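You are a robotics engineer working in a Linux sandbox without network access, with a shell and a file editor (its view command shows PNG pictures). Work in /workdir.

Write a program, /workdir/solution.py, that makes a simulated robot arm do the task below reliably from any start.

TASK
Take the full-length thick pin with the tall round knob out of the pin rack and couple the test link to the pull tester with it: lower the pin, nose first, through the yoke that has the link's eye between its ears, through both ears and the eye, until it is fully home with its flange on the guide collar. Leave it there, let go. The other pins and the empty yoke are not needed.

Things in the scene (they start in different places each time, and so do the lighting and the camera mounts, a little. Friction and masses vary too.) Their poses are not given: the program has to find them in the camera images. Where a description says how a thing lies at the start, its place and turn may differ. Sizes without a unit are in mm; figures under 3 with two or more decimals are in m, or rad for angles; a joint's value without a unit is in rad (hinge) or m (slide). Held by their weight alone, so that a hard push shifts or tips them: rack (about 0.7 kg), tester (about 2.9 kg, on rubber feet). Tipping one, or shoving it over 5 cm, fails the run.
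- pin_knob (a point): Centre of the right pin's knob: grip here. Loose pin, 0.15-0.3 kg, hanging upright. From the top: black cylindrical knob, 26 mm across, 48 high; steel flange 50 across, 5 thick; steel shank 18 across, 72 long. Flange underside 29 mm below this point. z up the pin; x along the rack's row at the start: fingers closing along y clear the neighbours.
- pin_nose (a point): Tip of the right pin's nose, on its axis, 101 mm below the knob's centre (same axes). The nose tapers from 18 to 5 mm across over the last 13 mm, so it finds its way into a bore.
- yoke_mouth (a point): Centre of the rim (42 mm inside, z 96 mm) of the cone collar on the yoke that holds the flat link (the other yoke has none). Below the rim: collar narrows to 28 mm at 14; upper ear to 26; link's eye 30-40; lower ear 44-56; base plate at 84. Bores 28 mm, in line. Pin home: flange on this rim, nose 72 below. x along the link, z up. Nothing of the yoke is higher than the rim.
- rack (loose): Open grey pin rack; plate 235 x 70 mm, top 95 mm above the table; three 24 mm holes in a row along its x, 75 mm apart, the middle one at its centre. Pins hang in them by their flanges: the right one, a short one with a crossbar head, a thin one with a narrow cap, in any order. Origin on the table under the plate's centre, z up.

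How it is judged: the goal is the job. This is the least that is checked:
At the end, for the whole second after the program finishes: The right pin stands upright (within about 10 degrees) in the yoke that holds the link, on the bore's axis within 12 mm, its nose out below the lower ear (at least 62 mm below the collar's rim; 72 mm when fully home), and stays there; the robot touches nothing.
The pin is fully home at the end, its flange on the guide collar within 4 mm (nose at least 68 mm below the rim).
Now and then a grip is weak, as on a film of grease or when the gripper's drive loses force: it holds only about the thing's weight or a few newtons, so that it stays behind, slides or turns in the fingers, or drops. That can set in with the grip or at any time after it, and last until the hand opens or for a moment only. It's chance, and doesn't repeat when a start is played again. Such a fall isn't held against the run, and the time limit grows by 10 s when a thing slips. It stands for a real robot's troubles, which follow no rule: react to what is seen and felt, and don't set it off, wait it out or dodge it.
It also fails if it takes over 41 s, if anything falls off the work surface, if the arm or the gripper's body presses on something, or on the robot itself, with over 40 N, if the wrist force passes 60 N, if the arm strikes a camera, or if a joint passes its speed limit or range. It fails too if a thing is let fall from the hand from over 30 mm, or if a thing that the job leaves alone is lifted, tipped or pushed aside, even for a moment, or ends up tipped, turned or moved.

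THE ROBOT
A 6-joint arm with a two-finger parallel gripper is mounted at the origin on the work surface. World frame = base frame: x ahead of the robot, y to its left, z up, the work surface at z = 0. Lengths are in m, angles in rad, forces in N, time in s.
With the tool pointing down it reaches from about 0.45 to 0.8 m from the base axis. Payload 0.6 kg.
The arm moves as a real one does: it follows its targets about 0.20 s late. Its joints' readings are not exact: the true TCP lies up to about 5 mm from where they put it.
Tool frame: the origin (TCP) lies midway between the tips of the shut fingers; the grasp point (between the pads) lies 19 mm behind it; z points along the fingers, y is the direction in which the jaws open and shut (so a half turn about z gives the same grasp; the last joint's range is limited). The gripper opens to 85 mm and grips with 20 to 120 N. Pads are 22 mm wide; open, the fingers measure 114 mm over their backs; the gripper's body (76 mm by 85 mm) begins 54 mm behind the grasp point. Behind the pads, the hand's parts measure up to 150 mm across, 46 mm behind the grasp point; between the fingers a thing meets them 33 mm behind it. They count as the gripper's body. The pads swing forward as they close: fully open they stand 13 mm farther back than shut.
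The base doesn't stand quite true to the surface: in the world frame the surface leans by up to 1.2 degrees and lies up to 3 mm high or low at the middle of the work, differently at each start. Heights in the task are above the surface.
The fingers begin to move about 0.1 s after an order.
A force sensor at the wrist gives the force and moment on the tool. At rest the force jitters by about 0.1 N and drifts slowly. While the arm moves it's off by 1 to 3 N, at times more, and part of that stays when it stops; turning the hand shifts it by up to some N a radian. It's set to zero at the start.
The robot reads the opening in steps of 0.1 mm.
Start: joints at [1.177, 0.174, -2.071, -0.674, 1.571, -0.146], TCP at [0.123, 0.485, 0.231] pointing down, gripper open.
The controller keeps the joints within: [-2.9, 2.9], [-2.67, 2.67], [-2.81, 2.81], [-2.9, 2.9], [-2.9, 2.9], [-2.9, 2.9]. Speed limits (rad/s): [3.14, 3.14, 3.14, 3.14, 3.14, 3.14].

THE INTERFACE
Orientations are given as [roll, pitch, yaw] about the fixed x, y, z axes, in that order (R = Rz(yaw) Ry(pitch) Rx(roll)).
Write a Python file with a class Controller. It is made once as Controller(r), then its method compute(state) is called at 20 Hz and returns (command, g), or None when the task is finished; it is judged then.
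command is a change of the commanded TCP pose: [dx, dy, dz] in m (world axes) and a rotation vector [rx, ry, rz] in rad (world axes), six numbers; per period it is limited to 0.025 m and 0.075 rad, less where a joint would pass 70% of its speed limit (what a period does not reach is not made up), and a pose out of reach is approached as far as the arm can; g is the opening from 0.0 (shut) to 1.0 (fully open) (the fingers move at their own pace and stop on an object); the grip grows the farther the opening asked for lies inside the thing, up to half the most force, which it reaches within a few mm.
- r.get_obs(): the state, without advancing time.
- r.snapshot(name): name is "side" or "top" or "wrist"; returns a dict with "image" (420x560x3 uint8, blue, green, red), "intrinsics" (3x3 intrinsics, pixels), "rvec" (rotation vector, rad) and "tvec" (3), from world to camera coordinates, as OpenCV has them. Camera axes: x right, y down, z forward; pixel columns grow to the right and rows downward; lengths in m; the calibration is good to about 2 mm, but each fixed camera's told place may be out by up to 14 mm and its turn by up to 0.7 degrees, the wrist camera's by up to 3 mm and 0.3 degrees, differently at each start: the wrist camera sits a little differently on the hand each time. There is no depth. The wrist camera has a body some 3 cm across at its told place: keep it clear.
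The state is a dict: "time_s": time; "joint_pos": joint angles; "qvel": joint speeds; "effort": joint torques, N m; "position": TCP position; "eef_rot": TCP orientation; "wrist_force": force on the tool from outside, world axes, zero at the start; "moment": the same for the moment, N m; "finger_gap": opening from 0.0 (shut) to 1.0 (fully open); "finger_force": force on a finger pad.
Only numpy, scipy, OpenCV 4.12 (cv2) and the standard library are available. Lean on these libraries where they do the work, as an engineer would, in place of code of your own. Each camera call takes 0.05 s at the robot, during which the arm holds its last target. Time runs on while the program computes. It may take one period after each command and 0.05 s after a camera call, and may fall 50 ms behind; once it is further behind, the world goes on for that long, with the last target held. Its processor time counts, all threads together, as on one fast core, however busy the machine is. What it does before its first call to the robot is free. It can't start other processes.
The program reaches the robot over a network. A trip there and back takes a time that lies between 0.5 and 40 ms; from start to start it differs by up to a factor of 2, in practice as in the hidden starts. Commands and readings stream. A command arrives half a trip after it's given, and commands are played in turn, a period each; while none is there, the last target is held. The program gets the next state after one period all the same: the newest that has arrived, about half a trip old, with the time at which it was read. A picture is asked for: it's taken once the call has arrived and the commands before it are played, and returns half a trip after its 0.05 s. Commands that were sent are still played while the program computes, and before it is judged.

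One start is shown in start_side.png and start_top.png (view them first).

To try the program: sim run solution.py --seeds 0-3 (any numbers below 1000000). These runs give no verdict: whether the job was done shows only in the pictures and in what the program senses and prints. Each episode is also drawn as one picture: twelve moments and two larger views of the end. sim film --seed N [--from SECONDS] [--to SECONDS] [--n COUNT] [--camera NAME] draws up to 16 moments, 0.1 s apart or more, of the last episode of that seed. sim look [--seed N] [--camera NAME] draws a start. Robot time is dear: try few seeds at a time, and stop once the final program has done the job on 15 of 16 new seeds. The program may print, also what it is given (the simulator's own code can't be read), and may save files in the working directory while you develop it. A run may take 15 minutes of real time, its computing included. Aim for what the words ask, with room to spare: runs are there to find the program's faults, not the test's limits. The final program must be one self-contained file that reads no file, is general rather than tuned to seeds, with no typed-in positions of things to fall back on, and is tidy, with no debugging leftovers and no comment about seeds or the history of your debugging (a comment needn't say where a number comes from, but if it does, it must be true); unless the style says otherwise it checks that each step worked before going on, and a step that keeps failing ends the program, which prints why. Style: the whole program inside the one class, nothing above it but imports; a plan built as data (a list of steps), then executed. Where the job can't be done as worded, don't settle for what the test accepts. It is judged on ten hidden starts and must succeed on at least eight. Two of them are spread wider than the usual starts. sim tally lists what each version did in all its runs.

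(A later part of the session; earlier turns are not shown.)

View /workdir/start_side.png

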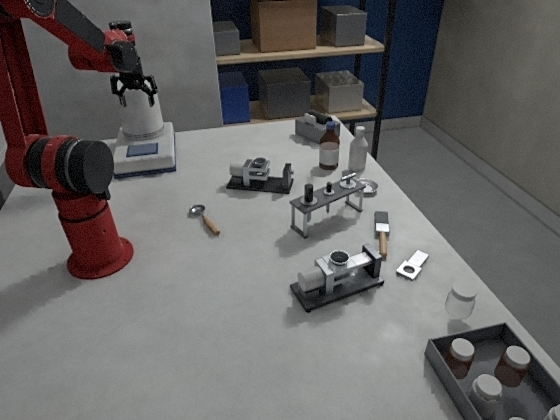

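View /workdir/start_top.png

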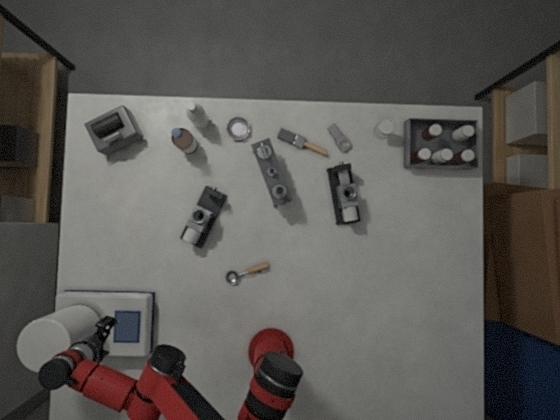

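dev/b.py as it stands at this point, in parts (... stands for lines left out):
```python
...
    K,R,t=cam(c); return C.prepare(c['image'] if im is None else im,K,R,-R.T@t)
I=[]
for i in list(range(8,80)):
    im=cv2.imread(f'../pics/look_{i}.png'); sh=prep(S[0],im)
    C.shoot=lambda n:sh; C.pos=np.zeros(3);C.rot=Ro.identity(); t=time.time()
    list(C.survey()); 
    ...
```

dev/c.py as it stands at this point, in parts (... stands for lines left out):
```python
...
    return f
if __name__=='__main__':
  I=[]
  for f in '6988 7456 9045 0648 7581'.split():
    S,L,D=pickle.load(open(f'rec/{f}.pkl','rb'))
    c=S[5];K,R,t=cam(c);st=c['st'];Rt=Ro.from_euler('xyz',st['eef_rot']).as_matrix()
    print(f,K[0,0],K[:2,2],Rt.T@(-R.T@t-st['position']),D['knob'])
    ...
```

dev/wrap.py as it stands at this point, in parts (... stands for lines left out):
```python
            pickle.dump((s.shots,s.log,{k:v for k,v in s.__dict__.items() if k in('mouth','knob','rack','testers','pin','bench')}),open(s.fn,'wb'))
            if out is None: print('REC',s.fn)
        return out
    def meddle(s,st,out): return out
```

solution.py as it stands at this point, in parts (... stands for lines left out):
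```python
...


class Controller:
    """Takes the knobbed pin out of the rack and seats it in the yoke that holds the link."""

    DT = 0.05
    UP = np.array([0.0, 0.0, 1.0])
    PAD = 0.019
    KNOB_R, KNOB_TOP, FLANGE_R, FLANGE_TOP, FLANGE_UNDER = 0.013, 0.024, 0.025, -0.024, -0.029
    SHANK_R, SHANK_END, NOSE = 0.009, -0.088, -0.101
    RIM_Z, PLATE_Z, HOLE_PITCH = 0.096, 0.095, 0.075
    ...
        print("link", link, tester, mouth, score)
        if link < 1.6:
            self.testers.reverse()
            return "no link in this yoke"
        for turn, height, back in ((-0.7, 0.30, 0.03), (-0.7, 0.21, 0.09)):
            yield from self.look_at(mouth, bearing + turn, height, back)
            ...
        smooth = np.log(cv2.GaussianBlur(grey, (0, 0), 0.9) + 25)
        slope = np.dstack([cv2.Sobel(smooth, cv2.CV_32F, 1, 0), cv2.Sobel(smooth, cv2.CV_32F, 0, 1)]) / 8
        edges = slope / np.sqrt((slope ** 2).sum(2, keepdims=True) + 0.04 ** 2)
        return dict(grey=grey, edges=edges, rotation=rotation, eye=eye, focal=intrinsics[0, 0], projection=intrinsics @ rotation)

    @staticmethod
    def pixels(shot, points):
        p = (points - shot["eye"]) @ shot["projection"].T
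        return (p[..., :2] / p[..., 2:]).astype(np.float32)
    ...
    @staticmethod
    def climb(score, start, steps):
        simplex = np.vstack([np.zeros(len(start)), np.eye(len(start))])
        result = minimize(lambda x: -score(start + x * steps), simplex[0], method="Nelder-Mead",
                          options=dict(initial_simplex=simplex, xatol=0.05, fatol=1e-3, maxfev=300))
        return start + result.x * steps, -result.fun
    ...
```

```bash
cd /workdir; cp solution.py dev/v1.py; cat > solution.py <<'E'
import itertools

import cv2
import numpy as np
from scipy.optimize import minimize
from scipy.spatial.transform import Rotation


class Controller:
    """Takes the knobbed pin out of the rack and seats it in the yoke that holds the link.

    The top camera finds the fixtures roughly; edge models fitted to wrist pictures place the yoke's
    mouth and the pin. A pin that slips is searched for and taken again, from the bench if need be.
    A pin's pose is six numbers: its knob's centre, then its axis (nose to knob). A fixture's is x, y, yaw.
    """

    DT = 0.05
    UP = np.array([0.0, 0.0, 1.0])

    # The pin, as cylinders (radius, lower end, upper end) measured along its axis from the knob's centre.
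    KNOB, FLANGE, SHANK = (0.0127, -0.024, 0.024), (0.0248, -0.029, -0.024), (0.009, -0.088, -0.029)
    PIN_LENGTH, HANG = 0.101, 0.029  # from the knob's centre to the nose, and to the flange's underside
    RESTING = [(0.0184, -0.245), (0.033, 0.30)]  # on the bench, knob down or nose down: knob's height, axis's slope
    RIM_Z, PLATE_Z, HOLE_PITCH = 0.096, 0.095, 0.075

    # Straight edges (x0, y0, x1, y1, z), each mirrored about the thing's x axis.
    TESTER = [(-0.110, 0.045, 0.110, 0.045, 0.012), (0.110, 0.0, 0.110, 0.045, 0.012),
              (-0.105, 0.024, -0.049, 0.024, 0.061), (-0.105, 0.0, -0.105, 0.022, 0.061),
              (-0.049, 0.030, 0.031, 0.030, 0.082), (0.031, 0.0, 0.031, 0.030, 0.082),
              (-0.049, 0.0, -0.049, 0.030, 0.082)]
    RACK = [(-0.1175, 0.035, 0.1175, 0.035, 0.095), (0.1175, 0.0, 0.1175, 0.035, 0.095),
            (-0.1175, 0.0, -0.1175, 0.035, 0.095)]
    LYING_PIN = [(-0.018, 0.0127, 0.022, 0.0127, 0.025), (0.024, 0.0, 0.024, 0.011, 0.025),
                 (-0.086, 0.009, -0.036, 0.009, 0.025), (-0.026, 0.013, -0.026, 0.023, 0.025)]
    TESTER_BOX, RACK_BOX = (0.115, 0.046, 0.096), (0.120, 0.040, 0.135)  # half length, half width, height

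    # The hand, in the tool frame. HAND holds balls (x, y, z, radius) that stand for it in clearance checks.
    PAD_BACK, PAD_HALF_WIDTH, STROKE = 0.019, 0.011, 0.085
    CAMERA = np.array([0.074, -0.0255, -0.143])
    HAND = np.array([(0, s * y, z, radius) for s in (1, -1)
                     for y, z, radius in ((0.034, -0.014, 0.012), (0.040, -0.040, 0.016), (0.055, -0.068, 0.020))]
                    + [(x, y, -0.080, 0.008) for x in (-0.032, 0.032) for y in (-0.036, 0, 0.036)]
                    + [(0, 0, z, 0.052) for z in (-0.125, -0.16, -0.195, -0.233)] + [(*CAMERA, 0.025)])

    def __init__(self, r):
        cv2.setNumThreads(1)
        self.r = r
        self.opening = 1.0
        self.mount_error = np.zeros(3)
        self.searches = 0
        # A step returns None and the plan goes on to `then` (by default the next step), or it returns one
        # of its `routes`, or a fault, which leads to `otherwise` until its `tries` are spent.
        self.plan = [
            dict(name="survey", run=self.survey, otherwise="survey", tries=2),
            dict(name="find yoke", run=self.find_yoke, otherwise="find yoke", tries=3),
            dict(name="find pin", run=self.find_pin, otherwise="find pin", tries=3),
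            dict(name="measure pin", run=self.measure_pin, otherwise="search", tries=3, routes={"home": "end"}),
            dict(name="choose grasp", run=self.choose_grasp, routes={"no room at the knob": "choose shift"}),
            dict(name="grip", run=self.grip, otherwise="search", tries=3),
            dict(name="lift", run=self.lift, otherwise="search", tries=3),
            dict(name="carry", run=self.carry, otherwise="search", tries=3),
            dict(name="aim", run=self.aim, otherwise="search", tries=3),
            dict(name="insert", run=self.insert, otherwise="aim", tries=3),
            dict(name="release", run=self.release, otherwise="release", tries=2),
            dict(name="check", run=self.check, otherwise="search", tries=3, then="end"),
            # After a slip.
            dict(name="search", run=self.search, otherwise="search", tries=4, then="measure pin"),
            dict(name="choose shift", run=self.choose_shift),
            dict(name="grip shank", run=self.grip, otherwise="search", tries=2),
            dict(name="lift shank", run=self.lift, otherwise="search", tries=2),
            dict(name="set down", run=self.set_down, otherwise="search", tries=2, then="search"),
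        ]
        self.job = self.execute()

    def compute(self, state):
        self.state = state
        return next(self.job, None)

    def execute(self):
        names = [step["name"] for step in self.plan] + ["end"]
        faults = dict.fromkeys(names, 0)
        self.pos, self.rot = self.tcp()
        name = names[0]
        while name != "end":
            index = names.index(name)
            step = self.plan[index]
            outcome = yield from step["run"]()
            print(f"{self.state['time_s']:5.1f} s  {name}: {outcome or 'done'}")
            if outcome is None:
                name = step.get("then", names[index + 1])
            elif outcome in step.get("routes", {}):
                name = step["routes"][outcome]
            else:
                faults[name] += 1
                if faults[name] >= step.get("tries", 1):
                    print(f"Giving up at '{name}': {outcome}.")
                    return
                name = step["otherwise"]
        print("The pin is home.")

    # ------------------------------------------------------------------ steps

    def survey(self):
        """Finds the testers and the rack from above; the tester that seems to hold the link comes first."""
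        yield from self.wait(self.DT)
        self.overview = shot = self.shoot("top")
        middle = np.array([0.55, 0.0])
        testers = self.match(shot, self.TESTER, middle, 0.50, np.radians(np.arange(-90, 90, 6)), 6, 0.004)
        racks = self.match(shot, self.RACK, middle, 0.35, np.radians(np.arange(-90, 90, 5)), 6, 0.004)
        layouts = [(a, b, c) for a, b in itertools.combinations(testers, 2) for c in racks
                   if all(np.hypot(*(p - q)[:2]) > 0.10 for p, q in ((a, b), (a, c), (b, c)))]
        if not layouts:
            return "two testers and a rack are not in sight"
        *self.testers, self.rack = max(layouts, key=lambda layout: sum(pose[3] for pose in layout))
        self.testers.sort(key=lambda tester: -self.link_contrast(shot, tester))

    def find_yoke(self):
        """Confirms the link, and places the mouth from three views, which also show how the camera sits."""
        tester = self.testers[0]
        yaw = self.bearing(tester)
        yield from self.look_at(np.r_[tester[:2], self.RIM_Z], yaw + 0.6, 0.27, 0.07)
        shots = [self.shoot("wrist")]
        found = self.match(shots[0], self.TESTER, tester[:2], 0.05,
                           tester[2] + np.radians(np.r_[-9:10:3, 171:190:3]), 1, 0.002)
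        if not found:
            self.testers.reverse()
            return "no tester here"
        tester = self.testers[0] = found[0]
        mouth, score = self.fit_rim(shots, np.r_[tester[:2], self.RIM_Z], 0.018, 0.0015)
        contrast = self.link_contrast(shots[0], np.r_[mouth[:2], tester[2]])
        self.note("link", contrast, tester, mouth, score)
        if contrast < 1.35:
            self.testers.reverse()
            return "no link in this yoke"
        for height, back in ((0.30, 0.02), (0.22, 0.09)):
            yield from self.look_at(mouth, yaw - 0.6, height, back)
            shots.append(self.shoot("wrist"))
        mouth, mount_error, score = self.calibrate(shots, mouth)
        self.note("mouth", mouth, mount_error, score)
        if score < 0.3 or np.linalg.norm(mount_error) > 0.008 or abs(mouth[2] - self.RIM_Z) > 0.02:
            return "the views of the mouth disagree"
        self.mouth, self.mount_error = mouth, mount_error

    def find_pin(self):
        """Tells which of the rack's holes holds the knobbed pin."""
        yield from self.look_at(np.r_[self.rack[:2], self.PLATE_Z], self.rack[2], 0.35, 0.06)
        self.view = self.shoot("wrist")
        found = self.match(self.view, self.RACK, self.rack[:2], 0.06,
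                           self.rack[2] + np.radians(np.arange(-14, 15, 2)), 1, 0.002)
        if not found:
            return "no rack here"
        self.rack = found[0]
        holes = [np.r_[self.rack[:2], self.PLATE_Z] + k * self.HOLE_PITCH * self.heading(self.rack[2])
                 for k in (-1, 0, 1)]
        fits = [self.fit_upright([self.view], hole + self.HANG * self.UP, 0.0075, 0.0015) for hole in holes]
        self.note("rack", self.rack, *[f[1] for f in fits])
        self.pin, score = max(fits, key=lambda fit: fit[1])
        self.slot = self.lost_at = self.pin[:3]
        if score < 0.35:
            return "the knobbed pin is not in the rack"

    def measure_pin(self):
        """Places the pin from the picture it was found in and a closer one."""
        self.lost_at = knob = self.pin[:3]
        if self.upright():
            yield from self.move(knob + 0.055 * self.UP, self.pointing_down(self.rack[2]))
            pin, score = self.fit_upright([self.view, self.shoot("wrist")], knob, 0.006, 0.001, 0.010)
        else:
            yield from self.look_at(knob * [1, 1, 0], self.bearing(knob), 0.31, 0.0)
            pin, score = self.fit_lying([self.view, self.shoot("wrist")], self.pin, 0.010)
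        self.note("pin", pin, score)
        if score < 0.33:
            return "the two views of the pin disagree"
        self.pin, self.searches = pin, 0
        if self.is_home(pin):
            return "home"

    def choose_grasp(self):
        """A hanging pin is taken from above; a lying one with the hand leaning over the knob's end."""
        yield from self.wait(0)
        if self.upright():
            self.grasp = self.pin[:3] + (0.004 - self.PAD_BACK) * self.UP, self.pointing_down(self.rack[2])
        else:
            self.grasp = self.knob_grasp(self.pin, (self.pos, self.rot))
        self.pull = np.zeros(3)
        if self.grasp is None:
            return "no room at the knob"

    def grip(self):
        pos, rot = self.grasp
        self.opening = 0.7
        if not self.upright():
            yield from self.move(np.r_[pos[:2], 0.19], rot)
        if (yield from self.move(pos, rot, 0.2, self.bump_watch(12))):
            return "the hand met something on its way down"
        self.opening = 0.0
        yield from self.wait(0.6)
        if not self.holding():
            return "nothing between the fingers"
        # The pads centre the pin and square it to themselves.
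        pos, rot = self.tcp()
        self.held = np.r_[rot.inv().apply(self.pin[:3] - pos), rot.inv().apply(self.pin[3:])] * np.tile([1, 0, 1], 2)
        self.firm_force = self.state["finger_force"]
        self.note("grip", self.held, self.state["finger_gap"] * 85, self.state["finger_force"], self.state["wrist_force"])

    def lift(self):
        """Raises the pin clear of the fixtures, or puts it back if the grip gives way."""
        start = self.pos
        fault = None
        if self.pull.any():
            fault = yield from self.move(start + self.pull, self.rot, 0.15, self.grip_fault)
            start = start + self.pull * [1, 1, 0]
        rise = self.carry_height() - self.pin[2] if self.upright() else 0.17
        fault = fault or (yield from self.move(start + rise * self.UP, self.rot, 0.2, self.grip_fault))
        if not fault and self.upright() and np.linalg.norm((self.see_held() - self.held)[:3]) > 0.008:
            fault = "the pin slid in the fingers"
        if fault and self.holding():
            yield from self.press(start[2], 0.07)
        return fault

    def carry(self):
        """Brings the pin, upright, over the mouth."""
        rot = self.rot if self.upright() else self.insertion_turn()
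        if rot is None:
            yield from self.press(self.grasp[0][2], 0.07)
            return "no way to turn the pin upright over the yoke"
        goal = np.r_[self.mouth[:2], self.carry_height()] - rot.apply(self.held[:3])
        if not self.upright():
            yield from self.move(np.r_[self.pos[:2], goal[2]], self.rot, settle=False)
        return (yield from self.move(goal, rot, 0.4, self.drop_fault))

    def aim(self):
        """Looks at how the pin sits in the fingers now, and lines it up with the bore."""
        rise = self.carry_height() - self.in_world(self.held)[2]
        if rise > 0.005:
            yield from self.move(self.pos + rise * self.UP, self.rot, 0.15)
        if not self.holding():
            return self.drop_fault()
        self.held = self.see_held()
        rot = Rotation.align_vectors(self.UP, self.rot.apply(self.held[3:]))[0] * self.rot
        goal = np.r_[self.mouth[:2], self.carry_height()] - rot.apply(self.held[:3])
        if np.hypot(*(goal - self.pos)[:2]) > 0.002 or (rot * self.rot.inv()).magnitude() > 0.03:
            return (yield from self.move(goal, rot, 0.15, self.drop_fault))

    def insert(self):
        """Lowers the pin until its flange is felt on the rim, giving way where the cone pushes it aside."""
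        for _ in range(5):
            force = yield from self.press(self.tcp()[0][2] - self.height_left(), 0.05)
            self.note("press", force, self.height_left())
            if force is None or self.height_left() < 0.005:
                return None
            sideways = force * [1, 1, 0]
            if np.linalg.norm(sideways) < 0.45 * force[2]:
                self.held = self.see_held()
                if self.height_left() < 0.008:
                    return None
            yield from self.move(self.pos + 0.003 * (self.unit(sideways) + self.UP), self.rot)
        return "the pin does not go down"

    def release(self):
        yield from self.let_go()
        if self.state["finger_gap"] < 0.6:
            return "the hand does not open"

    def check(self):
        yield from self.wait(0)
        self.lost_at = self.mouth
        pin, score = self.fit_upright([self.shoot("wrist")], self.mouth + self.HANG * self.UP, 0.0075, 0.0015)
        self.note("home", pin[:3] - self.mouth - self.HANG * self.UP, score)
        if score < 0.33 or not self.is_home(pin):
            return "the pin is not seen on the rim"

    def search(self):
        """Looks for the pin around where it was lost: in its hole, in the yoke or on the bench."""
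        if self.opening < 0.5:
            self.opening = 0.7
            yield from self.wait(0.4)
        if self.pos[2] < 0.17:
            yield from self.move(np.r_[self.pos[:2], 0.19], self.rot, settle=False)
        self.opening = 1.0
        aside = (0.0, 0.17, -0.17)[self.searches % 3]
        self.searches += 1
        yaw = self.bearing(self.lost_at)
        spot = self.lost_at * [1, 1, 0]
        yield from self.look_at(spot + aside * self.heading(yaw + np.pi / 2), yaw, 0.47, 0.10)
        self.view = shot = self.shoot("wrist")
        fits = [self.fit_upright([shot], knob, 0.006, 0.0015) for knob in (self.slot, self.mouth + self.HANG * self.UP)]
        self.note("upright", *[f[1] for f in fits])
        fits = [fit for fit in fits if fit[1] > 0.45]
        if not fits:
            for x, y, yaw, _ in self.match(shot, self.LYING_PIN, spot[:2], 0.25, np.radians(np.arange(0, 360, 8)), 8, 0.002):
                poses = [np.r_[x, y, height + self.bench_z(), np.cos(slope) * self.heading(yaw) + np.sin(slope) * self.UP]
                         for height, slope in self.RESTING]
                fits += [(pose, self.dark_knob(shot, pose)) for pose in poses]
            fits = [self.fit_lying([shot], pose, 0.0) for pose, dark in fits if dark]
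        self.note("lying", *fits)
        if not fits or max(score for _, score in fits) < 0.35:
            return "the pin is not in sight"
        self.pin = max(fits, key=lambda fit: fit[1])[0]

    def choose_shift(self):
        """Plans to take a lying pin by its shank and lay it where its knob can be reached."""
        yield from self.wait(0)
        here = self.pos, self.rot
        forward = -self.unit(self.pin[3:] * [1, 1, 0])
        pulls = [d * forward + 0.005 * np.sign(d) * self.UP for d in (0.0, 0.03, 0.06, 0.09)]
        body = self.pin[:3] + np.outer(np.linspace(-self.PIN_LENGTH, 0.012, 6), self.pin[3:])
        for pull, lean, along, flip in itertools.product(pulls, (0.0, -0.3, -0.6), (-0.052, -0.072), (False, True)):
            pos, rot = self.side_grasp(self.pin, along, lean, flip)
            free = self.room(body + pull, 0.014) > 0 and min(self.hand_room(pos, rot), self.hand_room(pos + pull, rot)) > 0.005
            above = pos + pull + 0.17 * self.UP, rot
            if free and self.passable(here, above) and self.passable(above, (pos, rot)):
                self.place = self.clear_place(pos, rot)
                if self.place is not None:
                    self.grasp, self.pull = (pos, rot), pull
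                    return None
        return "the pin lies where the hand cannot take it"

    def set_down(self):
        pos, rot = self.place
        fault = yield from self.move(np.r_[pos[:2], self.pos[2]], rot, 0.45, self.drop_fault)
        fault = fault or (yield from self.move(pos + 0.02 * self.UP, rot, 0.3, self.drop_fault, settle=False))
        if not fault:
            yield from self.press(pos[2] + 0.003, 0.04)
            self.lost_at = pos
        return fault

    # ------------------------------------------------------------------ what is known and felt

    def note(self, *values):
        pass

    def tcp(self):
        return np.array(self.state["position"]), Rotation.from_euler("xyz", self.state["eef_rot"])

    def in_world(self, held):
        pos, rot = self.tcp()
        return np.r_[pos + rot.apply(held[:3]), rot.apply(held[3:])]

    def upright(self):
        return self.pin[5] > 0.9

    def is_home(self, pin):
        error = pin[:3] - self.mouth - self.HANG * self.UP
        return pin[5] > 0.9 and np.hypot(*error[:2]) < 0.009 and abs(error[2]) < 0.007

    def bench_z(self):
        return (self.mouth[2] - self.RIM_Z + self.slot[2] - self.HANG - self.PLATE_Z) / 2

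    def carry_height(self):
        """The knob's height with the nose clear of the rack's other pins."""
        return self.bench_z() + self.RACK_BOX[2] + 0.005 + self.PIN_LENGTH

    def height_left(self):
        return self.in_world(self.held)[2] - self.HANG - self.mouth[2]

    def holding(self):
        return 0.014 < self.state["finger_gap"] * self.STROKE < 0.030

    def drop_fault(self):
        if not self.holding():
            self.lost_at = np.array(self.state["position"])
            return "the pin slipped out"

    def grip_fault(self):
        return self.drop_fault() or ("the grip is weak" if self.state["finger_force"] < 30 else None)

    def bump_watch(self, limit):
        zero = np.array(self.state["wrist_force"])
        return lambda: "bump" if np.linalg.norm(self.state["wrist_force"] - zero) > limit else None

    def see_held(self):
        """The held pin's pose in the tool frame, allowing for a slide along its axis or a turn between the pads."""
        shot = self.shoot("wrist")
        pivot = np.array([0, 0, -self.PAD_BACK])

        def moved(slide, turn):
            turn = Rotation.from_rotvec([0, turn, 0])
            return np.r_[pivot + turn.apply(self.held[:3] - slide * self.held[3:] - pivot), turn.apply(self.held[3:])]

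        turns = [0.0] if self.upright() else np.arange(-0.1, 0.1, 0.015)
        options = [moved(slide, turn) for slide in np.arange(-0.008, 0.036, 0.001) for turn in turns]
        options.insert(0, self.held)
        scores = self.edge_score([shot], self.pin_outline, np.array([self.in_world(held) for held in options]))
        self.note("held", self.held, scores[0], options[scores.argmax()], scores.max())
        return options[scores.argmax()] if scores.max() > scores[0] + 0.05 else self.held

    # ------------------------------------------------------------------ motion

    def send(self, pos, rot):
        command = np.r_[pos - self.pos, (rot * self.rot.inv()).as_rotvec()]
        self.pos, self.rot = pos, rot
        yield command, self.opening

    def wait(self, seconds):
        for _ in range(round(seconds / self.DT)):
            yield from self.send(self.pos, self.rot)

    def halt(self):
        """Takes back the part of the motion that the lagging arm has not made yet."""
        pos = self.tcp()[0]
        while np.linalg.norm(pos - self.pos) > 1e-6:
            step = pos - self.pos
            yield from self.send(self.pos + step * min(1, 0.02 / np.linalg.norm(step)), self.rot)

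    def settle(self):
        yield from self.wait(0.25)
        for _ in range(12):
            if np.abs(self.state["qvel"]).max() < 0.012:
                break
            yield from self.wait(self.DT)

    @staticmethod
    def between(start, goal, shares):
        """Poses on the way from start to goal, swinging round the base rather than cutting toward it."""
        points = start[0] + np.outer(shares, goal[0] - start[0])
        radii = np.interp(shares, [0, 1], [np.hypot(*start[0][:2]), np.hypot(*goal[0][:2])])
        points[:, :2] *= (radii / np.hypot(points[:, 0], points[:, 1]))[:, None]
        return points, Rotation.from_rotvec(np.outer(shares, (goal[1] * start[1].inv()).as_rotvec())) * start[1]

    def move(self, pos, rot, speed=0.47, watch=lambda: None, settle=True):
        """Moves to a pose with a trapezoidal speed; stops early and returns the fault if `watch` reports one."""
        for _ in range(2):
            start = self.pos, self.rot
            probe = self.between(start, (pos, rot), np.linspace(0, 1, 21))[0]
            length = 20 * np.linalg.norm(np.diff(probe, axis=0), axis=1).max()
            cruise = max(length / speed, (rot * self.rot.inv()).magnitude() / 1.4, 0.25)
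            ramp = min(cruise, 0.35)
            profile = np.convolve(np.ones(int(np.ceil(cruise / self.DT))), np.ones(round(ramp / self.DT)))
            for waypoint in zip(*self.between(start, (pos, rot), np.cumsum(profile) / profile.sum())):
                yield from self.send(*waypoint)
                if watch():
                    fault = watch()
                    yield from self.halt()
                    return fault
            if not settle:
                break
            yield from self.settle()
            self.pos, self.rot = self.tcp()
            if watch() or (np.linalg.norm(pos - self.pos) < 0.005 and (rot * self.rot.inv()).magnitude() < 0.02):
                break
        return watch()

    def press(self, z, speed):
        """Lowers the held pin to meet something at about TCP height z; returns the force met, if any."""
        zero = np.array(self.state["wrist_force"])
        while self.pos[2] > z - 0.008 and self.holding():
            force = self.state["wrist_force"] - zero
            if force[2] > 6 or np.linalg.norm(force) > 9:
                yield from self.halt()
                return force
            step = self.DT * np.clip(5 * (self.pos[2] - z), 0.012, speed)
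            yield from self.send(self.pos - step * self.UP, self.rot)
        yield from self.halt()

    def let_go(self):
        self.opening = 0.8
        yield from self.wait(0.45)
        yield from self.move(self.pos + self.rot.apply([0, 0, -0.08]), self.rot, 0.25)

    def look_at(self, point, yaw, height, back):
        """Puts the wrist camera `height` above a point and `back` beyond it, as far as the arm's reach allows."""
        rot = self.pointing_down(yaw)
        pos = point + rot.apply(np.array([back, 0, -height]) - self.CAMERA)
        pos[:2] *= np.clip(np.hypot(*pos[:2]), 0.42, 0.76) / np.hypot(*pos[:2])
        yield from self.move(pos, rot)

    # ------------------------------------------------------------------ geometry and reach

    @staticmethod
    def unit(vectors):
        return vectors / (np.linalg.norm(vectors, axis=-1, keepdims=True) + 1e-12)

    @staticmethod
    def heading(yaw):
        return np.array([np.cos(yaw), np.sin(yaw), 0.0])

    @staticmethod
    def bearing(point):
        return np.arctan2(point[1], point[0])

    @staticmethod
    def pointing_down(yaw, lean=0.0):
        """The tool's turn with its x along `yaw`, its body leaning back from that heading by `lean`."""
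        return Rotation.from_euler("xyz", [np.pi, -lean, yaw])

    def joints(self, pos, rot):
        """The arm's joint angles for a tool pose, or None where it would be cramped or stretched out."""
        shoulder, upper, fore, link, offset, tool = 0.2916, 0.3564, 0.2867, 0.2092, 0.0724, 0.2326
        wrist = pos - rot.apply([0, 0, tool])
        if np.hypot(*wrist[:2]) < 0.3:
            return None
        base = self.bearing(wrist) - np.arcsin(offset / np.hypot(*wrist[:2]))
        flange = Rotation.from_matrix([[0, 0, 1], [-1, 0, 0], [0, -1, 0]])
        pitch, swing, roll = (Rotation.from_euler("z", -base) * rot * flange).as_euler("YZY")
        out, up = wrist @ self.heading(base) - link * np.sin(pitch), wrist[2] - link * np.cos(pitch) - shoulder
        cosine = (out ** 2 + up ** 2 - upper ** 2 - fore ** 2) / (2 * upper * fore)
        if not (-0.85 < cosine < 0.93 and 0.9 < pitch < 2.5 and 0.35 < swing < 2.75 and abs(roll) < 2.75
                and up + shoulder > 0.17):
            return None
        elbow = -np.arccos(cosine)
        lift = np.arctan2(out, up) + np.arctan2(fore * np.sin(elbow), upper + fore * cosine)
        return np.array([base, lift, elbow, pitch - lift + elbow, swing, -roll])

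    def passable(self, start, goal):
        path = [self.joints(*pose) for pose in zip(*self.between(start, goal, np.linspace(0.1, 1, 8)))]
        return all(q is not None for q in path) and np.abs(np.diff(path, axis=0)).max() < 1

    def room(self, centres, radii):
        """The least distance from some balls to the boxes around the fixtures."""
        gaps = []
        for pose, box in ((self.rack, self.RACK_BOX), *((tester, self.TESTER_BOX) for tester in self.testers)):
            local = Rotation.from_euler("z", -pose[2]).apply(centres - np.r_[pose[:2], self.bench_z()])
            gaps.append(np.min(np.linalg.norm(np.maximum(np.abs(local) - box, 0), axis=1) - radii))
        return min(gaps)

    def hand_room(self, pos, rot):
        return self.room(pos + rot.apply(self.HAND[:, :3]), self.HAND[:, 3])

    def side_grasp(self, pin, along, lean, flip=False):
        """A grasp across a lying pin, `along` its axis from the knob's centre, with the fingertips off the bench."""
        yaw = self.bearing(-pin[3:])
        rot = self.pointing_down(yaw + np.pi, -lean) if flip else self.pointing_down(yaw, lean)
        approach = rot.apply([0, 0, 1])
        pos = pin[:3] + along * pin[3:] + self.PAD_BACK * approach
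        floor = min(pin[2] + h * pin[5] - radius * np.sqrt(1 - pin[5] ** 2)
                    for radius, *ends in (self.KNOB, self.FLANGE, self.SHANK) for h in ends)
        short = floor + 0.004 + self.PAD_HALF_WIDTH * abs(np.sin(lean)) - pos[2]
        return pos + max(short, 0) * approach / approach[2], rot

    def knob_grasp(self, pin, start, margin=0.006):
        """A grasp on a lying pin's knob that leaves the hand well above level once the pin is upright."""
        for to_axis in (1.0, 1.1, 1.2):
            pos, rot = self.side_grasp(pin, 0.004, np.pi / 2 - np.arcsin(pin[5]) - to_axis)
            above = np.r_[pos[:2], 0.19], rot
            body = pin[:3] + np.outer(np.linspace(-self.PIN_LENGTH, 0, 5), pin[3:])
            if (self.hand_room(pos, rot) > margin and self.room(body, 0.0) > 0
                    and self.passable(above, (pos, rot)) and self.passable(start, above)):
                return pos, rot

    def clear_place(self, pos, rot):
        """The nearest pose of the hand that lays the held pin on bare bench with its knob in reach."""
        options = []
        for radius, yaw, side in itertools.product((0.48, 0.54, 0.60, 0.66), np.arange(-0.9, 0.91, 0.1), (1, -1)):
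            turn = Rotation.from_euler("z", yaw + side * np.pi / 2 - self.bearing(self.pin[3:]))
            knob = radius * self.heading(yaw) + self.pin[2] * self.UP
            options.append((np.linalg.norm(knob - self.pin[:3]) + 0.3 * turn.magnitude(), knob, turn))
        span = np.linspace(-0.08, 0.08, 30)
        for _, knob, turn in sorted(options, key=lambda option: option[0]):
            pin = np.r_[knob, turn.apply(self.pin[3:])]
            middle = (knob - 0.02 * pin[3:]) * [1, 1, 0]
            edges = self.sample(self.overview, "edges", middle + self.lattice(span, span, 0.0))
            if np.mean(np.linalg.norm(edges, axis=2) > 0.8) > 0.005:
                continue
            place = knob + turn.apply(pos - self.pin[:3]), turn * rot
            view = knob + 0.15 * self.UP, self.pointing_down(self.bearing(knob))
            if (self.hand_room(*place) > 0.015 and self.knob_grasp(pin, view, 0.02) is not None
                    and self.passable((pos + 0.17 * self.UP, rot), (place[0] + 0.17 * self.UP, place[1]))
                    and self.joints(*place) is not None):
                return place

    def insertion_turn(self):
        """The tool's turn that stands a pin taken from the bench upright over the yoke, clear of the fixtures."""
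        level = Rotation.align_vectors(self.UP, self.rot.apply(self.held[3:]))[0] * self.rot
        options = []
        for yaw in np.radians(np.arange(0, 360, 15)):
            rot = Rotation.from_euler("z", yaw) * level
            seat = self.mouth + self.HANG * self.UP - rot.apply(self.held[:3])
            above = np.r_[self.mouth[:2], self.carry_height()] - rot.apply(self.held[:3]), rot
            if (self.hand_room(seat, rot) > 0.004 and self.passable(above, (seat, rot))
                    and self.passable((np.r_[self.pos[:2], above[0][2]], self.rot), above)):
                options.append(rot)
        return min(options, key=lambda rot: (rot * self.rot.inv()).magnitude(), default=None)

    # ------------------------------------------------------------------ vision

    def shoot(self, name):
        raw = self.r.snapshot(name)
        rotation = cv2.Rodrigues(np.array(raw["rvec"], float))[0]
        eye = rotation.T @ ((self.mount_error if name == "wrist" else 0) - np.ravel(raw["tvec"]))
        grey = cv2.cvtColor(raw["image"], cv2.COLOR_BGR2GRAY).astype(np.float32)
        smooth = np.log(cv2.GaussianBlur(grey, (0, 0), 0.9) + 25)
        slope = np.dstack([cv2.Sobel(smooth, cv2.CV_32F, k, 1 - k, scale=1 / 8) for k in (1, 0)])
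        edges = slope / np.sqrt((slope ** 2).sum(2, keepdims=True) + 0.04 ** 2)
        intrinsics = np.array(raw["intrinsics"])
        return dict(grey=grey, edges=edges, rotation=rotation, eye=eye, focal=intrinsics[0, 0],
                    projection=intrinsics @ rotation)

    @staticmethod
    def pixels(shot, points):
        p = (points - shot["eye"]) @ shot["projection"].T
        return (p[..., :2] / p[..., 2:]).astype(np.float32)

    def sample(self, shot, layer, points):
        return cv2.remap(shot[layer], self.pixels(shot, points), None, cv2.INTER_LINEAR)

    @staticmethod
    def lattice(xs, ys, z):
        return np.stack(np.broadcast_arrays(xs[:, None], ys[None, :], z), -1)

    def patch(self, shot, pose, x0, x1, y0, y1, z):
        """The median brightness of a level rectangle given in a thing's own frame."""
        local = self.lattice(np.linspace(x0, x1, 10), np.linspace(y0, y1, 6), z)
        points = local @ Rotation.from_euler("z", pose[2]).as_matrix().T + np.r_[pose[:2], 0]
        return np.median(self.sample(shot, "grey", points)) + 1

    def link_contrast(self, shot, tester):
        """With a link, a tester is brighter along its middle than beside it at both ends, not just at its cylinder."""
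        ends = []
        for x0, x1 in ((0.048, 0.075), (-0.06, -0.085)):
            beside = min(self.patch(shot, tester, x0, x1, side * 0.028, side * 0.036, z)
                         for side in (1, -1) for z in (0.04, 0.066))
            ends.append(self.patch(shot, tester, x0, x1, -0.011, 0.011, 0.066) / beside)
        return min(ends)

    def dark_knob(self, shot, pin):
        pose = np.r_[pin[:2], self.bearing(pin[3:])]
        knob = self.patch(shot, pose, -0.012, 0.018, -0.009, 0.009, pin[2])
        return knob < 0.7 * max(self.patch(shot, pose, -0.012, 0.018, s * 0.02, s * 0.03, pin[2]) for s in (1, -1))

    def match(self, shot, model, centre, half, yaws, count, cell):
        """The poses (x, y, yaw, score) near `centre` at which a model's straight edges fit best."""
        marks = np.array([(*point, z, 1 if y0 == y1 else -1) for x0, y0, x1, y1, z in model for side in (1, -1)
                          for point in np.linspace((x0, side * y0), (x1, side * y1), int((x1 - x0 + y1 - y0) / cell) + 3)[1:-1]])
        size = np.ceil(np.abs(marks[:, :2]).max(0) / cell).astype(int)
        kernels = {z: np.zeros(2 * size[::-1] + 1, np.float32) for z in marks[:, 2]}
        for x, y, z, lengthwise in marks:
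            kernels[z][size[1] + round(y / cell), size[0] + round(x / cell)] += lengthwise / len(marks)
        reach = round(half / cell) + size
        pixel = (shot["eye"][2] - max(kernels)) / shot["focal"]
        image = np.log(cv2.GaussianBlur(shot["grey"], (0, 0), 0.5 * cell / pixel) + 25)
        peaks = []
        for yaw in yaws:
            axes = cell * Rotation.from_euler("z", yaw).as_matrix()[:, :2]
            fit = 0
            for z, kernel in kernels.items():
                homography = shot["projection"] @ np.c_[axes, np.r_[centre, z] - axes @ reach - shot["eye"]]
                view = cv2.warpPerspective(image, homography, tuple(2 * reach + 1), borderMode=cv2.BORDER_REPLICATE,
                                           flags=cv2.INTER_LINEAR | cv2.WARP_INVERSE_MAP)
                dx, dy = (np.abs(cv2.Sobel(view, cv2.CV_32F, k, 1 - k, scale=1 / 8)) for k in (1, 0))
                fit = fit + cv2.matchTemplate((dy - dx) / np.sqrt(dx ** 2 + dy ** 2 + 0.04 ** 2), kernel, cv2.TM_CCORR)
            j, i = np.nonzero((fit == cv2.dilate(fit, np.ones((7, 7)))) & (fit > 0.2))
            peaks.append(np.c_[centre + (np.c_[i, j] + size - reach) @ axes[:2].T, np.full(len(i), yaw), fit[j, i]])
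        peaks = np.vstack(peaks)
        radius = np.hypot(peaks[:, 0], peaks[:, 1])
        peaks = peaks[(radius > 0.33) & (radius < 0.83)]
        peaks = peaks[np.argsort(-peaks[:, 3])]
        found = []
        while len(peaks) and len(found) < count:
            found.append(peaks[0])
            peaks = peaks[np.hypot(*(peaks[:, :2] - peaks[0, :2]).T) > 15 * cell]
        return found

    def rim_outline(self, poses, eye):
        """Points and tangents on the collar's rim, inside and out, and on its throat."""
        angles = np.linspace(0, 2 * np.pi, 40, endpoint=False)
        out = np.c_[np.cos(angles), np.sin(angles), 0 * angles]
        rings = [(0.021, 0.0), (0.0237, 0.0), (0.014, -0.014)]
        points = poses[:, None] + np.vstack([radius * out + h * self.UP for radius, h in rings])
        return points, np.tile(np.cross(self.UP, out), (len(rings), 1))

    def pin_outline(self, poses, eye):
        """Points and tangents on the rims and flanks of the pin that it does not hide itself; poses are near each other."""
        axes = self.unit(poses[:, 3:])
        sides = self.unit(np.cross(axes, eye - poses[:, :3]))
        frames = np.stack([np.cross(sides, axes), sides, axes], 1)
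        eye = frames[0] @ (eye - poses[0, :3])
        angles = np.linspace(0, 2 * np.pi, 36, endpoint=False)
        out = np.c_[np.cos(angles), np.sin(angles), 0 * angles]
        rings = [(self.KNOB[0], self.KNOB[2]), (self.FLANGE[0], self.FLANGE[2] if eye[2] > 0 else self.FLANGE[1])]
        points = [radius * out + h * self.UP for radius, h in rings]
        tangents = [np.c_[-out[:, 1], out[:, 0], out[:, 2]]] * len(rings)
        for radius, low, high in (self.KNOB, self.SHANK):
            count = int((high - low) / 0.002 * eye[0] / np.linalg.norm(eye))
            flanks = [(0, side * radius, h) for side in (1, -1) for h in np.linspace(low, high, count + 2)[1:-1]]
            points.append(np.reshape(flanks, (-1, 3)))
            tangents.append(np.tile(self.UP, (len(flanks), 1)))
        points, tangents = np.vstack(points), np.vstack(tangents)
        rays = eye - points
        nearest = -(points[:, :2] * rays[:, :2]).sum(1) / (rays[:, :2] ** 2).sum(1)
        seen = np.ones(len(points), bool)
        for radius, low, high in (self.KNOB, self.FLANGE, self.SHANK):
            enter, leave = np.sort((np.array([[low + 2e-4], [high - 2e-4]]) - points[:, 2]) / rays[:, 2], axis=0)
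            closest = points + np.clip(nearest, np.maximum(enter, 0), leave)[:, None] * rays
            seen &= (leave < 0) | (np.hypot(closest[:, 0], closest[:, 1]) > radius - 5e-4)
        return poses[:, None, :3] + points[seen] @ frames, tangents[seen] @ frames

    def edge_score(self, shots, outline, poses):
        """For each pose, how well the pictures' edges follow the outline: 1 at best, about 0 by chance."""
        total = 0
        for shot in shots:
            points, tangents = outline(poses, shot["eye"])
            at = self.pixels(shot, points)
            along = self.pixels(shot, points + 0.001 * tangents) - at
            edge = cv2.remap(shot["edges"], at, None, cv2.INTER_LINEAR)
            (ex, ey), (tx, ty) = np.moveaxis(edge, -1, 0), np.moveaxis(along, -1, 0)
            total = total + np.mean((np.abs(ex * ty - ey * tx) - np.abs(ex * tx + ey * ty)) / (np.hypot(tx, ty) + 1e-9), 1)
        return total / len(shots)

    def fit(self, shots, outline, pose, sweeps):
        """The best pose and its score. Each sweep is (a step of the pose, steps to try each way); then it is polished."""
        steps = np.array([step for step, _ in sweeps])
        counts = np.stack(np.meshgrid(*(np.arange(-n, n + 1) for _, n in sweeps)), -1).reshape(-1, len(sweeps))
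        counts = counts[np.argsort(np.abs(counts).sum(1))]
        start = counts[self.edge_score(shots, outline, pose + counts @ steps).argmax()]
        simplex = start + 0.7 * np.vstack([np.zeros(len(start)), np.eye(len(start))])
        best = minimize(lambda x: -self.edge_score(shots, outline, (pose + x @ steps)[None])[0], start,
                        method="Nelder-Mead", options=dict(initial_simplex=simplex, xatol=0.1, fatol=0.002, maxfev=120))
        return pose + best.x @ steps, -best.fun

    def fit_rim(self, shots, mouth, half, step):
        n = round(half / step)
        return self.fit(shots, self.rim_outline, mouth, [((step, 0, 0), n), ((0, step, 0), n), (0.002 * self.UP, 0)])

    def sight_sweeps(self, shot, point, half, step, half_z):
        """Sweeps of a pin's place: level, and up along a picture's line of sight."""
        sight = (shot["eye"] - point) / (shot["eye"] - point)[2]
        n = round(half / step)
        moves = [((step, 0, 0), n), ((0, step, 0), n), (0.0025 * sight, round(half_z / 0.0025))]
        return [(np.r_[move, 0, 0, 0], count) for move, count in moves]

    def fit_upright(self, shots, knob, half, step, half_z=0.005):
        return self.fit(shots, self.pin_outline, np.r_[knob, self.UP], self.sight_sweeps(shots[0], knob, half, step, half_z))

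    def fit_lying(self, shots, pin, half_z):
        side = self.unit(np.cross(self.UP, pin[3:]))
        turns = [(0.04 * np.r_[0.03 * way, way], count) for way, count in ((side, 2), (np.cross(pin[3:], side), 1))]
        pin, score = self.fit(shots, self.pin_outline, pin, self.sight_sweeps(shots[0], pin[:3], 0.0045, 0.0015, half_z) + turns)
        return np.r_[pin[:3], self.unit(pin[3:])], score

    def calibrate(self, shots, mouth):
        """The mouth's place and the wrist camera's offset that make views at different turns of the hand agree."""
        rows, values, scores = [np.c_[np.zeros((3, 3)), 0.1 * np.eye(3)]], [np.zeros(3)], []
        for shot in shots:
            seen, score = self.fit_rim([shot], mouth, 0.010, 0.001)
            sight = self.unit(seen - shot["eye"])
            weight = np.eye(3) - 0.85 * np.outer(sight, sight)  # one view tells direction better than distance
            rows.append(weight @ np.c_[np.eye(3), -shot["rotation"].T])
            values.append(weight @ seen)
            scores.append(score)
        solution = np.linalg.lstsq(np.vstack(rows), np.hstack(values), rcond=None)[0]
        return solution[:3], solution[3:], min(scores)
E
sed -i "s/    def meddle(s,st,out): return out/&\n    def note(s,*v): print('      ',*[(np.round(x,3) if np.isscalar(x) and not isinstance(x,str) else x) for x in v])/" dev/wrap.py
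cat > dev/c.py <<'E'
from u import *
import sys,time; sys.path.insert(0,'..')
from solution import Controller
class R:
    def snapshot(s,n): return s.c
C=Controller(R())
C.note=lambda *v:print('    ',*[(np.round(x,3) if np.isscalar(x) and not isinstance(x,str) else x) for x in v])
def prep(c,im=None):
    C.r.c=dict(c,image=c['image'] if im is None else im); C.mount_error=c.get('mount',np.zeros(3)); C.state=c['st']; return C.shoot(c['name'])
def nomove(*a,**k):
    return; yield
C.move=C.look_at=C.wait=nomove
def run(g):
    try:
        while 1: next(g)
    except StopIteration as e: return e.value
def draw(c,pin,sz=130,k=3):
    sh=prep(c);im=cv2.resize(c['image'],None,fx=k,fy=k,interpolation=cv2.INTER_CUBIC);px=C.pixels(sh,C.pin_outline(pin[None],sh['eye'])[0][0])*k+(k-1)/2
    im=cv2.convertScaleAbs(im,alpha=1.4)
    for p in px: cv2.circle(im,p.astype(int),1,(0,0,255),-1)
    m=px.mean(0);return cv2.getRectSubPix(im,(sz*k,sz*k),(float(m[0]),float(m[1])))
if __name__=='__main__':
  S,L=pickle.load(open('p1.pkl','rb'))
  print('IK',max(np.abs(C.joints(s['position'],Ro.from_euler('xyz',s['eef_rot']))-s['joint_pos']).max() for s,_ in L[:340]))
  for k,t in ((3,(.5505,.237,-.47)),(4,(.5505,.237,-.47)),(9,(.5845,-.2425,.1)),(10,(.5845,-.2425,.1)),(11,(.585,-.245,.1))): print('link',C.link_contrast(prep(S[k]),np.array(t)))
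  out=[]
  for i in range(8,80):
    prep(S[0],cv2.imread(f'../pics/look_{i}.png')); run(C.survey()); out.append([C.link_contrast(C.overview,t) for t in C.testers]+[C.testers[0][1]])
  print(np.array(out).round(1).T)
  I=[]
  for f in '7456 9045 0648 7581'.split():
    S,L,D=pickle.load(open(f'rec/{f}.pkl','rb')); C.__dict__.update(D); print(f)
    C.overview=prep(S[0])
    print('link',C.link_contrast(prep(S[1]),np.r_[C.mouth[:2],C.testers[0][2]]))
    prep(S[4]);t=time.time();run(C.find_pin());print(time.time()-t); prep(S[5]);t=time.time();run(C.measure_pin());print(time.time()-t)
    I.append(draw(S[5],C.pin))
    for k in (6,7):
        prep(S[k]);C.held=np.array([0,0,-.016,0,0,-1]);h=C.see_held()
    I.append(draw(S[7],C.in_world(h)))
    prep(S[-3]);C.pos,C.rot=C.tcp();C.lost_at=C.pos;t=time.time();print(run(C.search()),time.time()-t)
    I.append(draw(S[-3],C.pin,195,2))
    if not C.upright():
        t=time.time();print('grasp',run(C.choose_grasp()),'shift',run(C.choose_shift()),C.pull,time.time()-t, getattr(C,'place',[0])[0])
  cv2.imwrite('m.png',np.vstack([np.hstack(I[k::3]) for k in range(3)]))
E
cd dev; python3 c.py | sed 's/array//g;s/np.float64//g'
```

View /workdir/dev/m.png

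```text
IK 0.0008840534464316097
link 2.254674
link 2.147713
link 1.0060164
link 0.9968274
link 0.99586976
[[ 4.1  3.5  5.3  4.1  3.9  4.3  2.8  5.   4.5  3.3  2.6  3.   6.3  3.1  6.   2.7  5.8  2.5  4.   4.2  2.   2.5  3.9  3.8  3.4  2.9  3.6  3.7  3.7  5.6  3.3
   3.7  4.2  2.6  2.4  2.2  3.   3.8  2.7  5.6  3.   3.7  2.4  5.4  7.3  4.3  3.1  6.7  4.9  3.5  3.3  3.6  6.3  4.3  2.3  3.1  4.8  5.3  2.3  3.9  2.6  4.1
   4.4  2.4  4.   5.3  2.7  2.9  2.7  2.5  2.8  2.3]
 [ 1.   1.3  0.9  1.2  1.2  1.5  1.   1.2  1.3  1.   1.1  1.1  1.1  1.1  0.9  1.3  1.1  1.   1.   1.   1.   1.   1.1  0.6  1.1  1.2  0.9  0.9  1.1  1.   1.
   1.1  1.   1.1  1.1  1.   1.1  1.7  1.2  0.8  1.1  1.   1.3  1.2  1.   0.8  0.9  0.9  1.   1.   1.5  1.1  1.   1.   1.   1.2  0.9  1.1  1.   0.9  1.   1.1
   1.1  1.3  1.2  1.1  0.8  1.   1.   1.1  1.   1. ]
 [ 0.2 -0.3  0.4 -0.3  0.2 -0.3  0.4 -0.2  0.5 -0.2  0.2  0.3 -0.3 -0.2 -0.2  0.2 -0.3  0.3 -0.4 -0.2 -0.4  0.4 -0.4  0.3 -0.4  0.1  0.3 -0.3  0.2  0.3  0.2
  -0.3 -0.3 -0.3  0.3 -0.4  0.2 -0.2  0.2 -0.2 -0.3  0.4  0.3  0.3  0.3  0.3  0.3  0.3  0.2  0.3  0.3 -0.3 -0.2 -0.4 -0.3 -0.4  0.3  0.2 -0.3 -0.2 -0.4 -0.2
  -0.3 -0.3 -0.3 -0.4 -0.2 -0.3  0.2  0.2  0.2  0.4]]
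7456
link 3.5412138
     rack [ 0.5782  0.0438 -0.1745  0.7506] 0.618 0.284 0.185
0.22304177284240723
     pin [0.5036 0.0573 0.1228 0.     0.     1.    ] 0.579
0.16224193572998047
     held [ 0.     0.    -0.016  0.     0.    -1.   ] 0.192 [ 0.     0.    -0.012  0.     0.    -1.   ] 0.284
     held [ 0.     0.    -0.016  0.     0.    -1.   ] 0.042 [ 0.     0.    -0.023  0.     0.    -1.   ] 0.083
     upright 0.114 0.005
     lying (([ 0.6572, -0.1458,  0.0155,  0.7467, -0.6234, -0.2319]), (0.6526174545288086)) (([ 0.6664, -0.1676, -0.0362,  0.7718, -0.5029,  0.3893]), (0.4828738272190094)) (([ 0.6488, -0.2265,  0.0178, -0.0658,  0.9772, -0.2017]), (0.3023372292518616)) (([ 0.6481, -0.2251,  0.0343, -0.0452,  0.9522,  0.302 ]), (0.2981293797492981)) (([ 0.413 ,  0.2613,  0.0264, -0.9299,  0.2799, -0.2386]), (0.42619389295578003)) (([ 0.3608,  0.0936,  0.0181,  0.9756,  0.0038, -0.2197]), (0.3075447678565979)) (([ 0.3629,  0.0932,  0.0321,  0.9531, -0.0048,  0.3027]), (0.30881524085998535)) (([ 0.4806, -0.2572,  0.016 , -0.9692, -0.1694, -0.1789]), (0.4412681460380554)) (([ 0.4802, -0.2467,  0.0351, -0.9687,  0.0627,  0.24  ]), (0.42891308665275574)) (([ 0.4746, -0.2267,  0.0168, -0.9535, -0.2105, -0.2158]), (0.4024120271205902)) (([ 0.4773, -0.2196,  0.0308, -0.9628,  0.003 ,  0.2701]), (0.4277578294277191)) (([ 0.597 , -0.1223,  0.0155, -0.8229,  0.5231, -0.222 ]), (0.38054323196411133)) (([ 0.6004, -0.1194,  0.0359, -0.7243,  0.6116,  0.3184]), (0.3255529999732971))
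None 2.210763692855835
grasp no room at the knob shift None [0. 0. 0.] 0.05812573432922363 [0.4722 0.4639 0.0086]
9045
link 3.461314
     rack [ 0.5599 -0.0262 -0.0175  0.8726] 0.182 0.324 0.834
0.3128330707550049
     pin [ 0.6362 -0.0278  0.1249  0.      0.      1.    ] 0.724
0.11932754516601562
     held [ 0.     0.    -0.016  0.     0.    -1.   ] 0.228 [ 0.     0.    -0.017  0.     0.    -1.   ] 0.273
     held [ 0.     0.    -0.016  0.     0.    -1.   ] 0.244 [ 0.     0.    -0.018  0.     0.    -1.   ] 0.338
     upright 0.174 0.175
     lying (([ 0.5529,  0.2235,  0.0209, -0.8687,  0.4531, -0.2004]), (0.4834369421005249)) (([ 0.5588,  0.2202,  0.029 , -0.8969,  0.4086,  0.1689]), (0.5131697654724121)) (([ 0.8143,  0.1301,  0.0185, -0.9697,  0.0085, -0.2441]), (0.09252306818962097)) (([ 0.8156,  0.127 ,  0.0353, -0.9352, -0.113 ,  0.3355]), (0.09408124536275864)) (([ 0.7012,  0.1551,  0.0159,  0.8858, -0.36  , -0.2927]), (0.42344534397125244)) (([ 0.6999,  0.1524,  0.0347,  0.8504, -0.4439,  0.2824]), (0.3712344765663147)) (([ 0.5177, -0.0677,  0.0344, -0.9563,  0.1458,  0.2534]), (0.4401176869869232)) (([ 0.6688,  0.1721,  0.0233,  0.9127, -0.3186, -0.256 ]), (0.41259822249412537)) (([ 0.6656,  0.1727,  0.0372,  0.8635, -0.393 ,  0.316 ]), (0.3401608169078827)) (([ 0.6201,  0.188 ,  0.0215,  0.8839, -0.3954, -0.2497]), (0.32893046736717224)) (([ 0.6178,  0.1868,  0.035 ,  0.8251, -0.4517,  0.3394]), (0.351610392332077))
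None 1.3577346801757812
grasp no room at the knob shift the pin lies where the hand cannot take it [0. 0. 0.] 0.021139860153198242 [0.4722 0.4639 0.0086]
0648
link 3.0024688
     rack [ 0.5977 -0.0555 -0.2967  0.6639] 0.27 0.304 0.715
0.3037450313568115
     pin [ 0.6686 -0.0792  0.1229  0.      0.      1.    ] 0.633
0.1480705738067627
     held [ 0.     0.    -0.016  0.     0.    -1.   ] 0.224 [ 0.     0.    -0.019  0.     0.    -1.   ] 0.339
     held [ 0.     0.    -0.016  0.     0.    -1.   ] 0.222 [ 0.     0.    -0.019  0.     0.    -1.   ] 0.338
     upright 0.416 0.118
     lying (([ 0.4779,  0.0044,  0.0136, -0.8969,  0.3741, -0.2359]), (0.4260651767253876)) (([ 0.4721,  0.0057,  0.0248, -0.8889,  0.3385,  0.3087]), (0.3710615634918213)) (([ 0.6724, -0.1434, -0.009 ,  0.4949,  0.8467, -0.1951]), (0.5820009112358093)) (([ 0.6777, -0.1423,  0.0233,  0.5284,  0.8174,  0.2295]), (0.437852144241333)) (([ 0.5575, -0.0352,  0.0145,  0.8514, -0.4942, -0.1761]), (0.33667460083961487)) (([ 0.5584, -0.036 ,  0.0306,  0.8268, -0.4477,  0.3405]), (0.2802574634552002)) (([ 0.4793, -0.3012,  0.0163, -0.9751,  0.1286, -0.1805]), (0.37136873602867126)) (([ 0.4855, -0.3016,  0.0279, -0.9353,  0.263 ,  0.2366]), (0.2832564413547516)) (([ 0.6259, -0.3865,  0.0164,  0.1459,  0.9814, -0.1245]), (0.17285305261611938)) (([ 0.6298, -0.3817,  0.0279,  0.2427,  0.9366,  0.2528]), (0.2023392617702484)) (([ 0.5977, -0.3478,  0.0115,  0.9393, -0.2875, -0.1871]), (0.5027960538864136)) (([ 0.6055, -0.3442,  0.0276,  0.955 , -0.1748,  0.2395]), (0.2952035069465637)) (([ 0.6685, -0.2007,  0.0237, -0.5055, -0.8398, -0.1981]), (0.39654603600502014)) (([ 0.6672, -0.2032,  0.0284, -0.4021, -0.7874,  0.4673]), (0.360721617937088))
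None 1.6266865730285645
grasp no room at the knob shift None [-0.0151 -0.0259  0.005 ] 0.05199599266052246 [ 0.3703 -0.5487 -0.0178]
7581
link 3.031348
     rack [ 0.5143 -0.0342 -0.0524  0.8058] 0.202 0.773 0.402
0.24306344985961914
     pin [ 0.5146 -0.0347  0.1278  0.      0.      1.    ] 0.718
0.1410820484161377
     held [ 0.     0.    -0.016  0.     0.    -1.   ] 0.154 [ 0.     0.    -0.018  0.     0.    -1.   ] 0.232
     held [ 0.     0.    -0.016  0.     0.    -1.   ] 0.118 [ 0.     0.    -0.018  0.     0.    -1.   ] 0.218
     upright 0.152 0.001
     lying (([ 0.5002,  0.0503,  0.0207, -0.1939, -0.9499, -0.2451]), (0.6648070812225342)) (([ 0.5031,  0.0496,  0.0321, -0.054 , -0.964 ,  0.2602]), (0.4725317060947418)) (([ 0.3752, -0.091 ,  0.0205, -0.9688, -0.0279, -0.2462]), (0.3788767457008362)) (([ 0.3667, -0.0873,  0.0362, -0.9625,  0.1494,  0.2263]), (0.2801578640937805)) (([ 0.4513, -0.0911,  0.0241,  0.9747, -0.0863, -0.206 ]), (0.4046449661254883)) (([ 0.4551, -0.0869,  0.0348,  0.9668,  0.1027,  0.234 ]), (0.3447549641132355)) (([ 0.4745,  0.3449,  0.0204, -0.9422,  0.2439, -0.2297]), (0.35183387994766235)) (([ 0.4818,  0.3384,  0.0366, -0.9698,  0.1084,  0.2183]), (0.33071643114089966)) (([ 0.6203, -0.086 ,  0.0182, -0.1106, -0.9871, -0.1161]), (0.3108593821525574)) (([ 0.6196, -0.0895,  0.036 , -0.1071, -0.9147,  0.3897]), (0.2596108913421631)) (([ 0.4086,  0.3532,  0.022 , -0.9365,  0.2623, -0.2329]), (0.399533212184906)) (([ 0.4072,  0.3474,  0.0339, -0.9761,  0.09  ,  0.1976]), (0.4060818552970886))
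None 1.7497732639312744
grasp no room at the knob shift None [0. 0. 0.] 0.05843663215637207 [0.5583 0.2255 0.0145]
```

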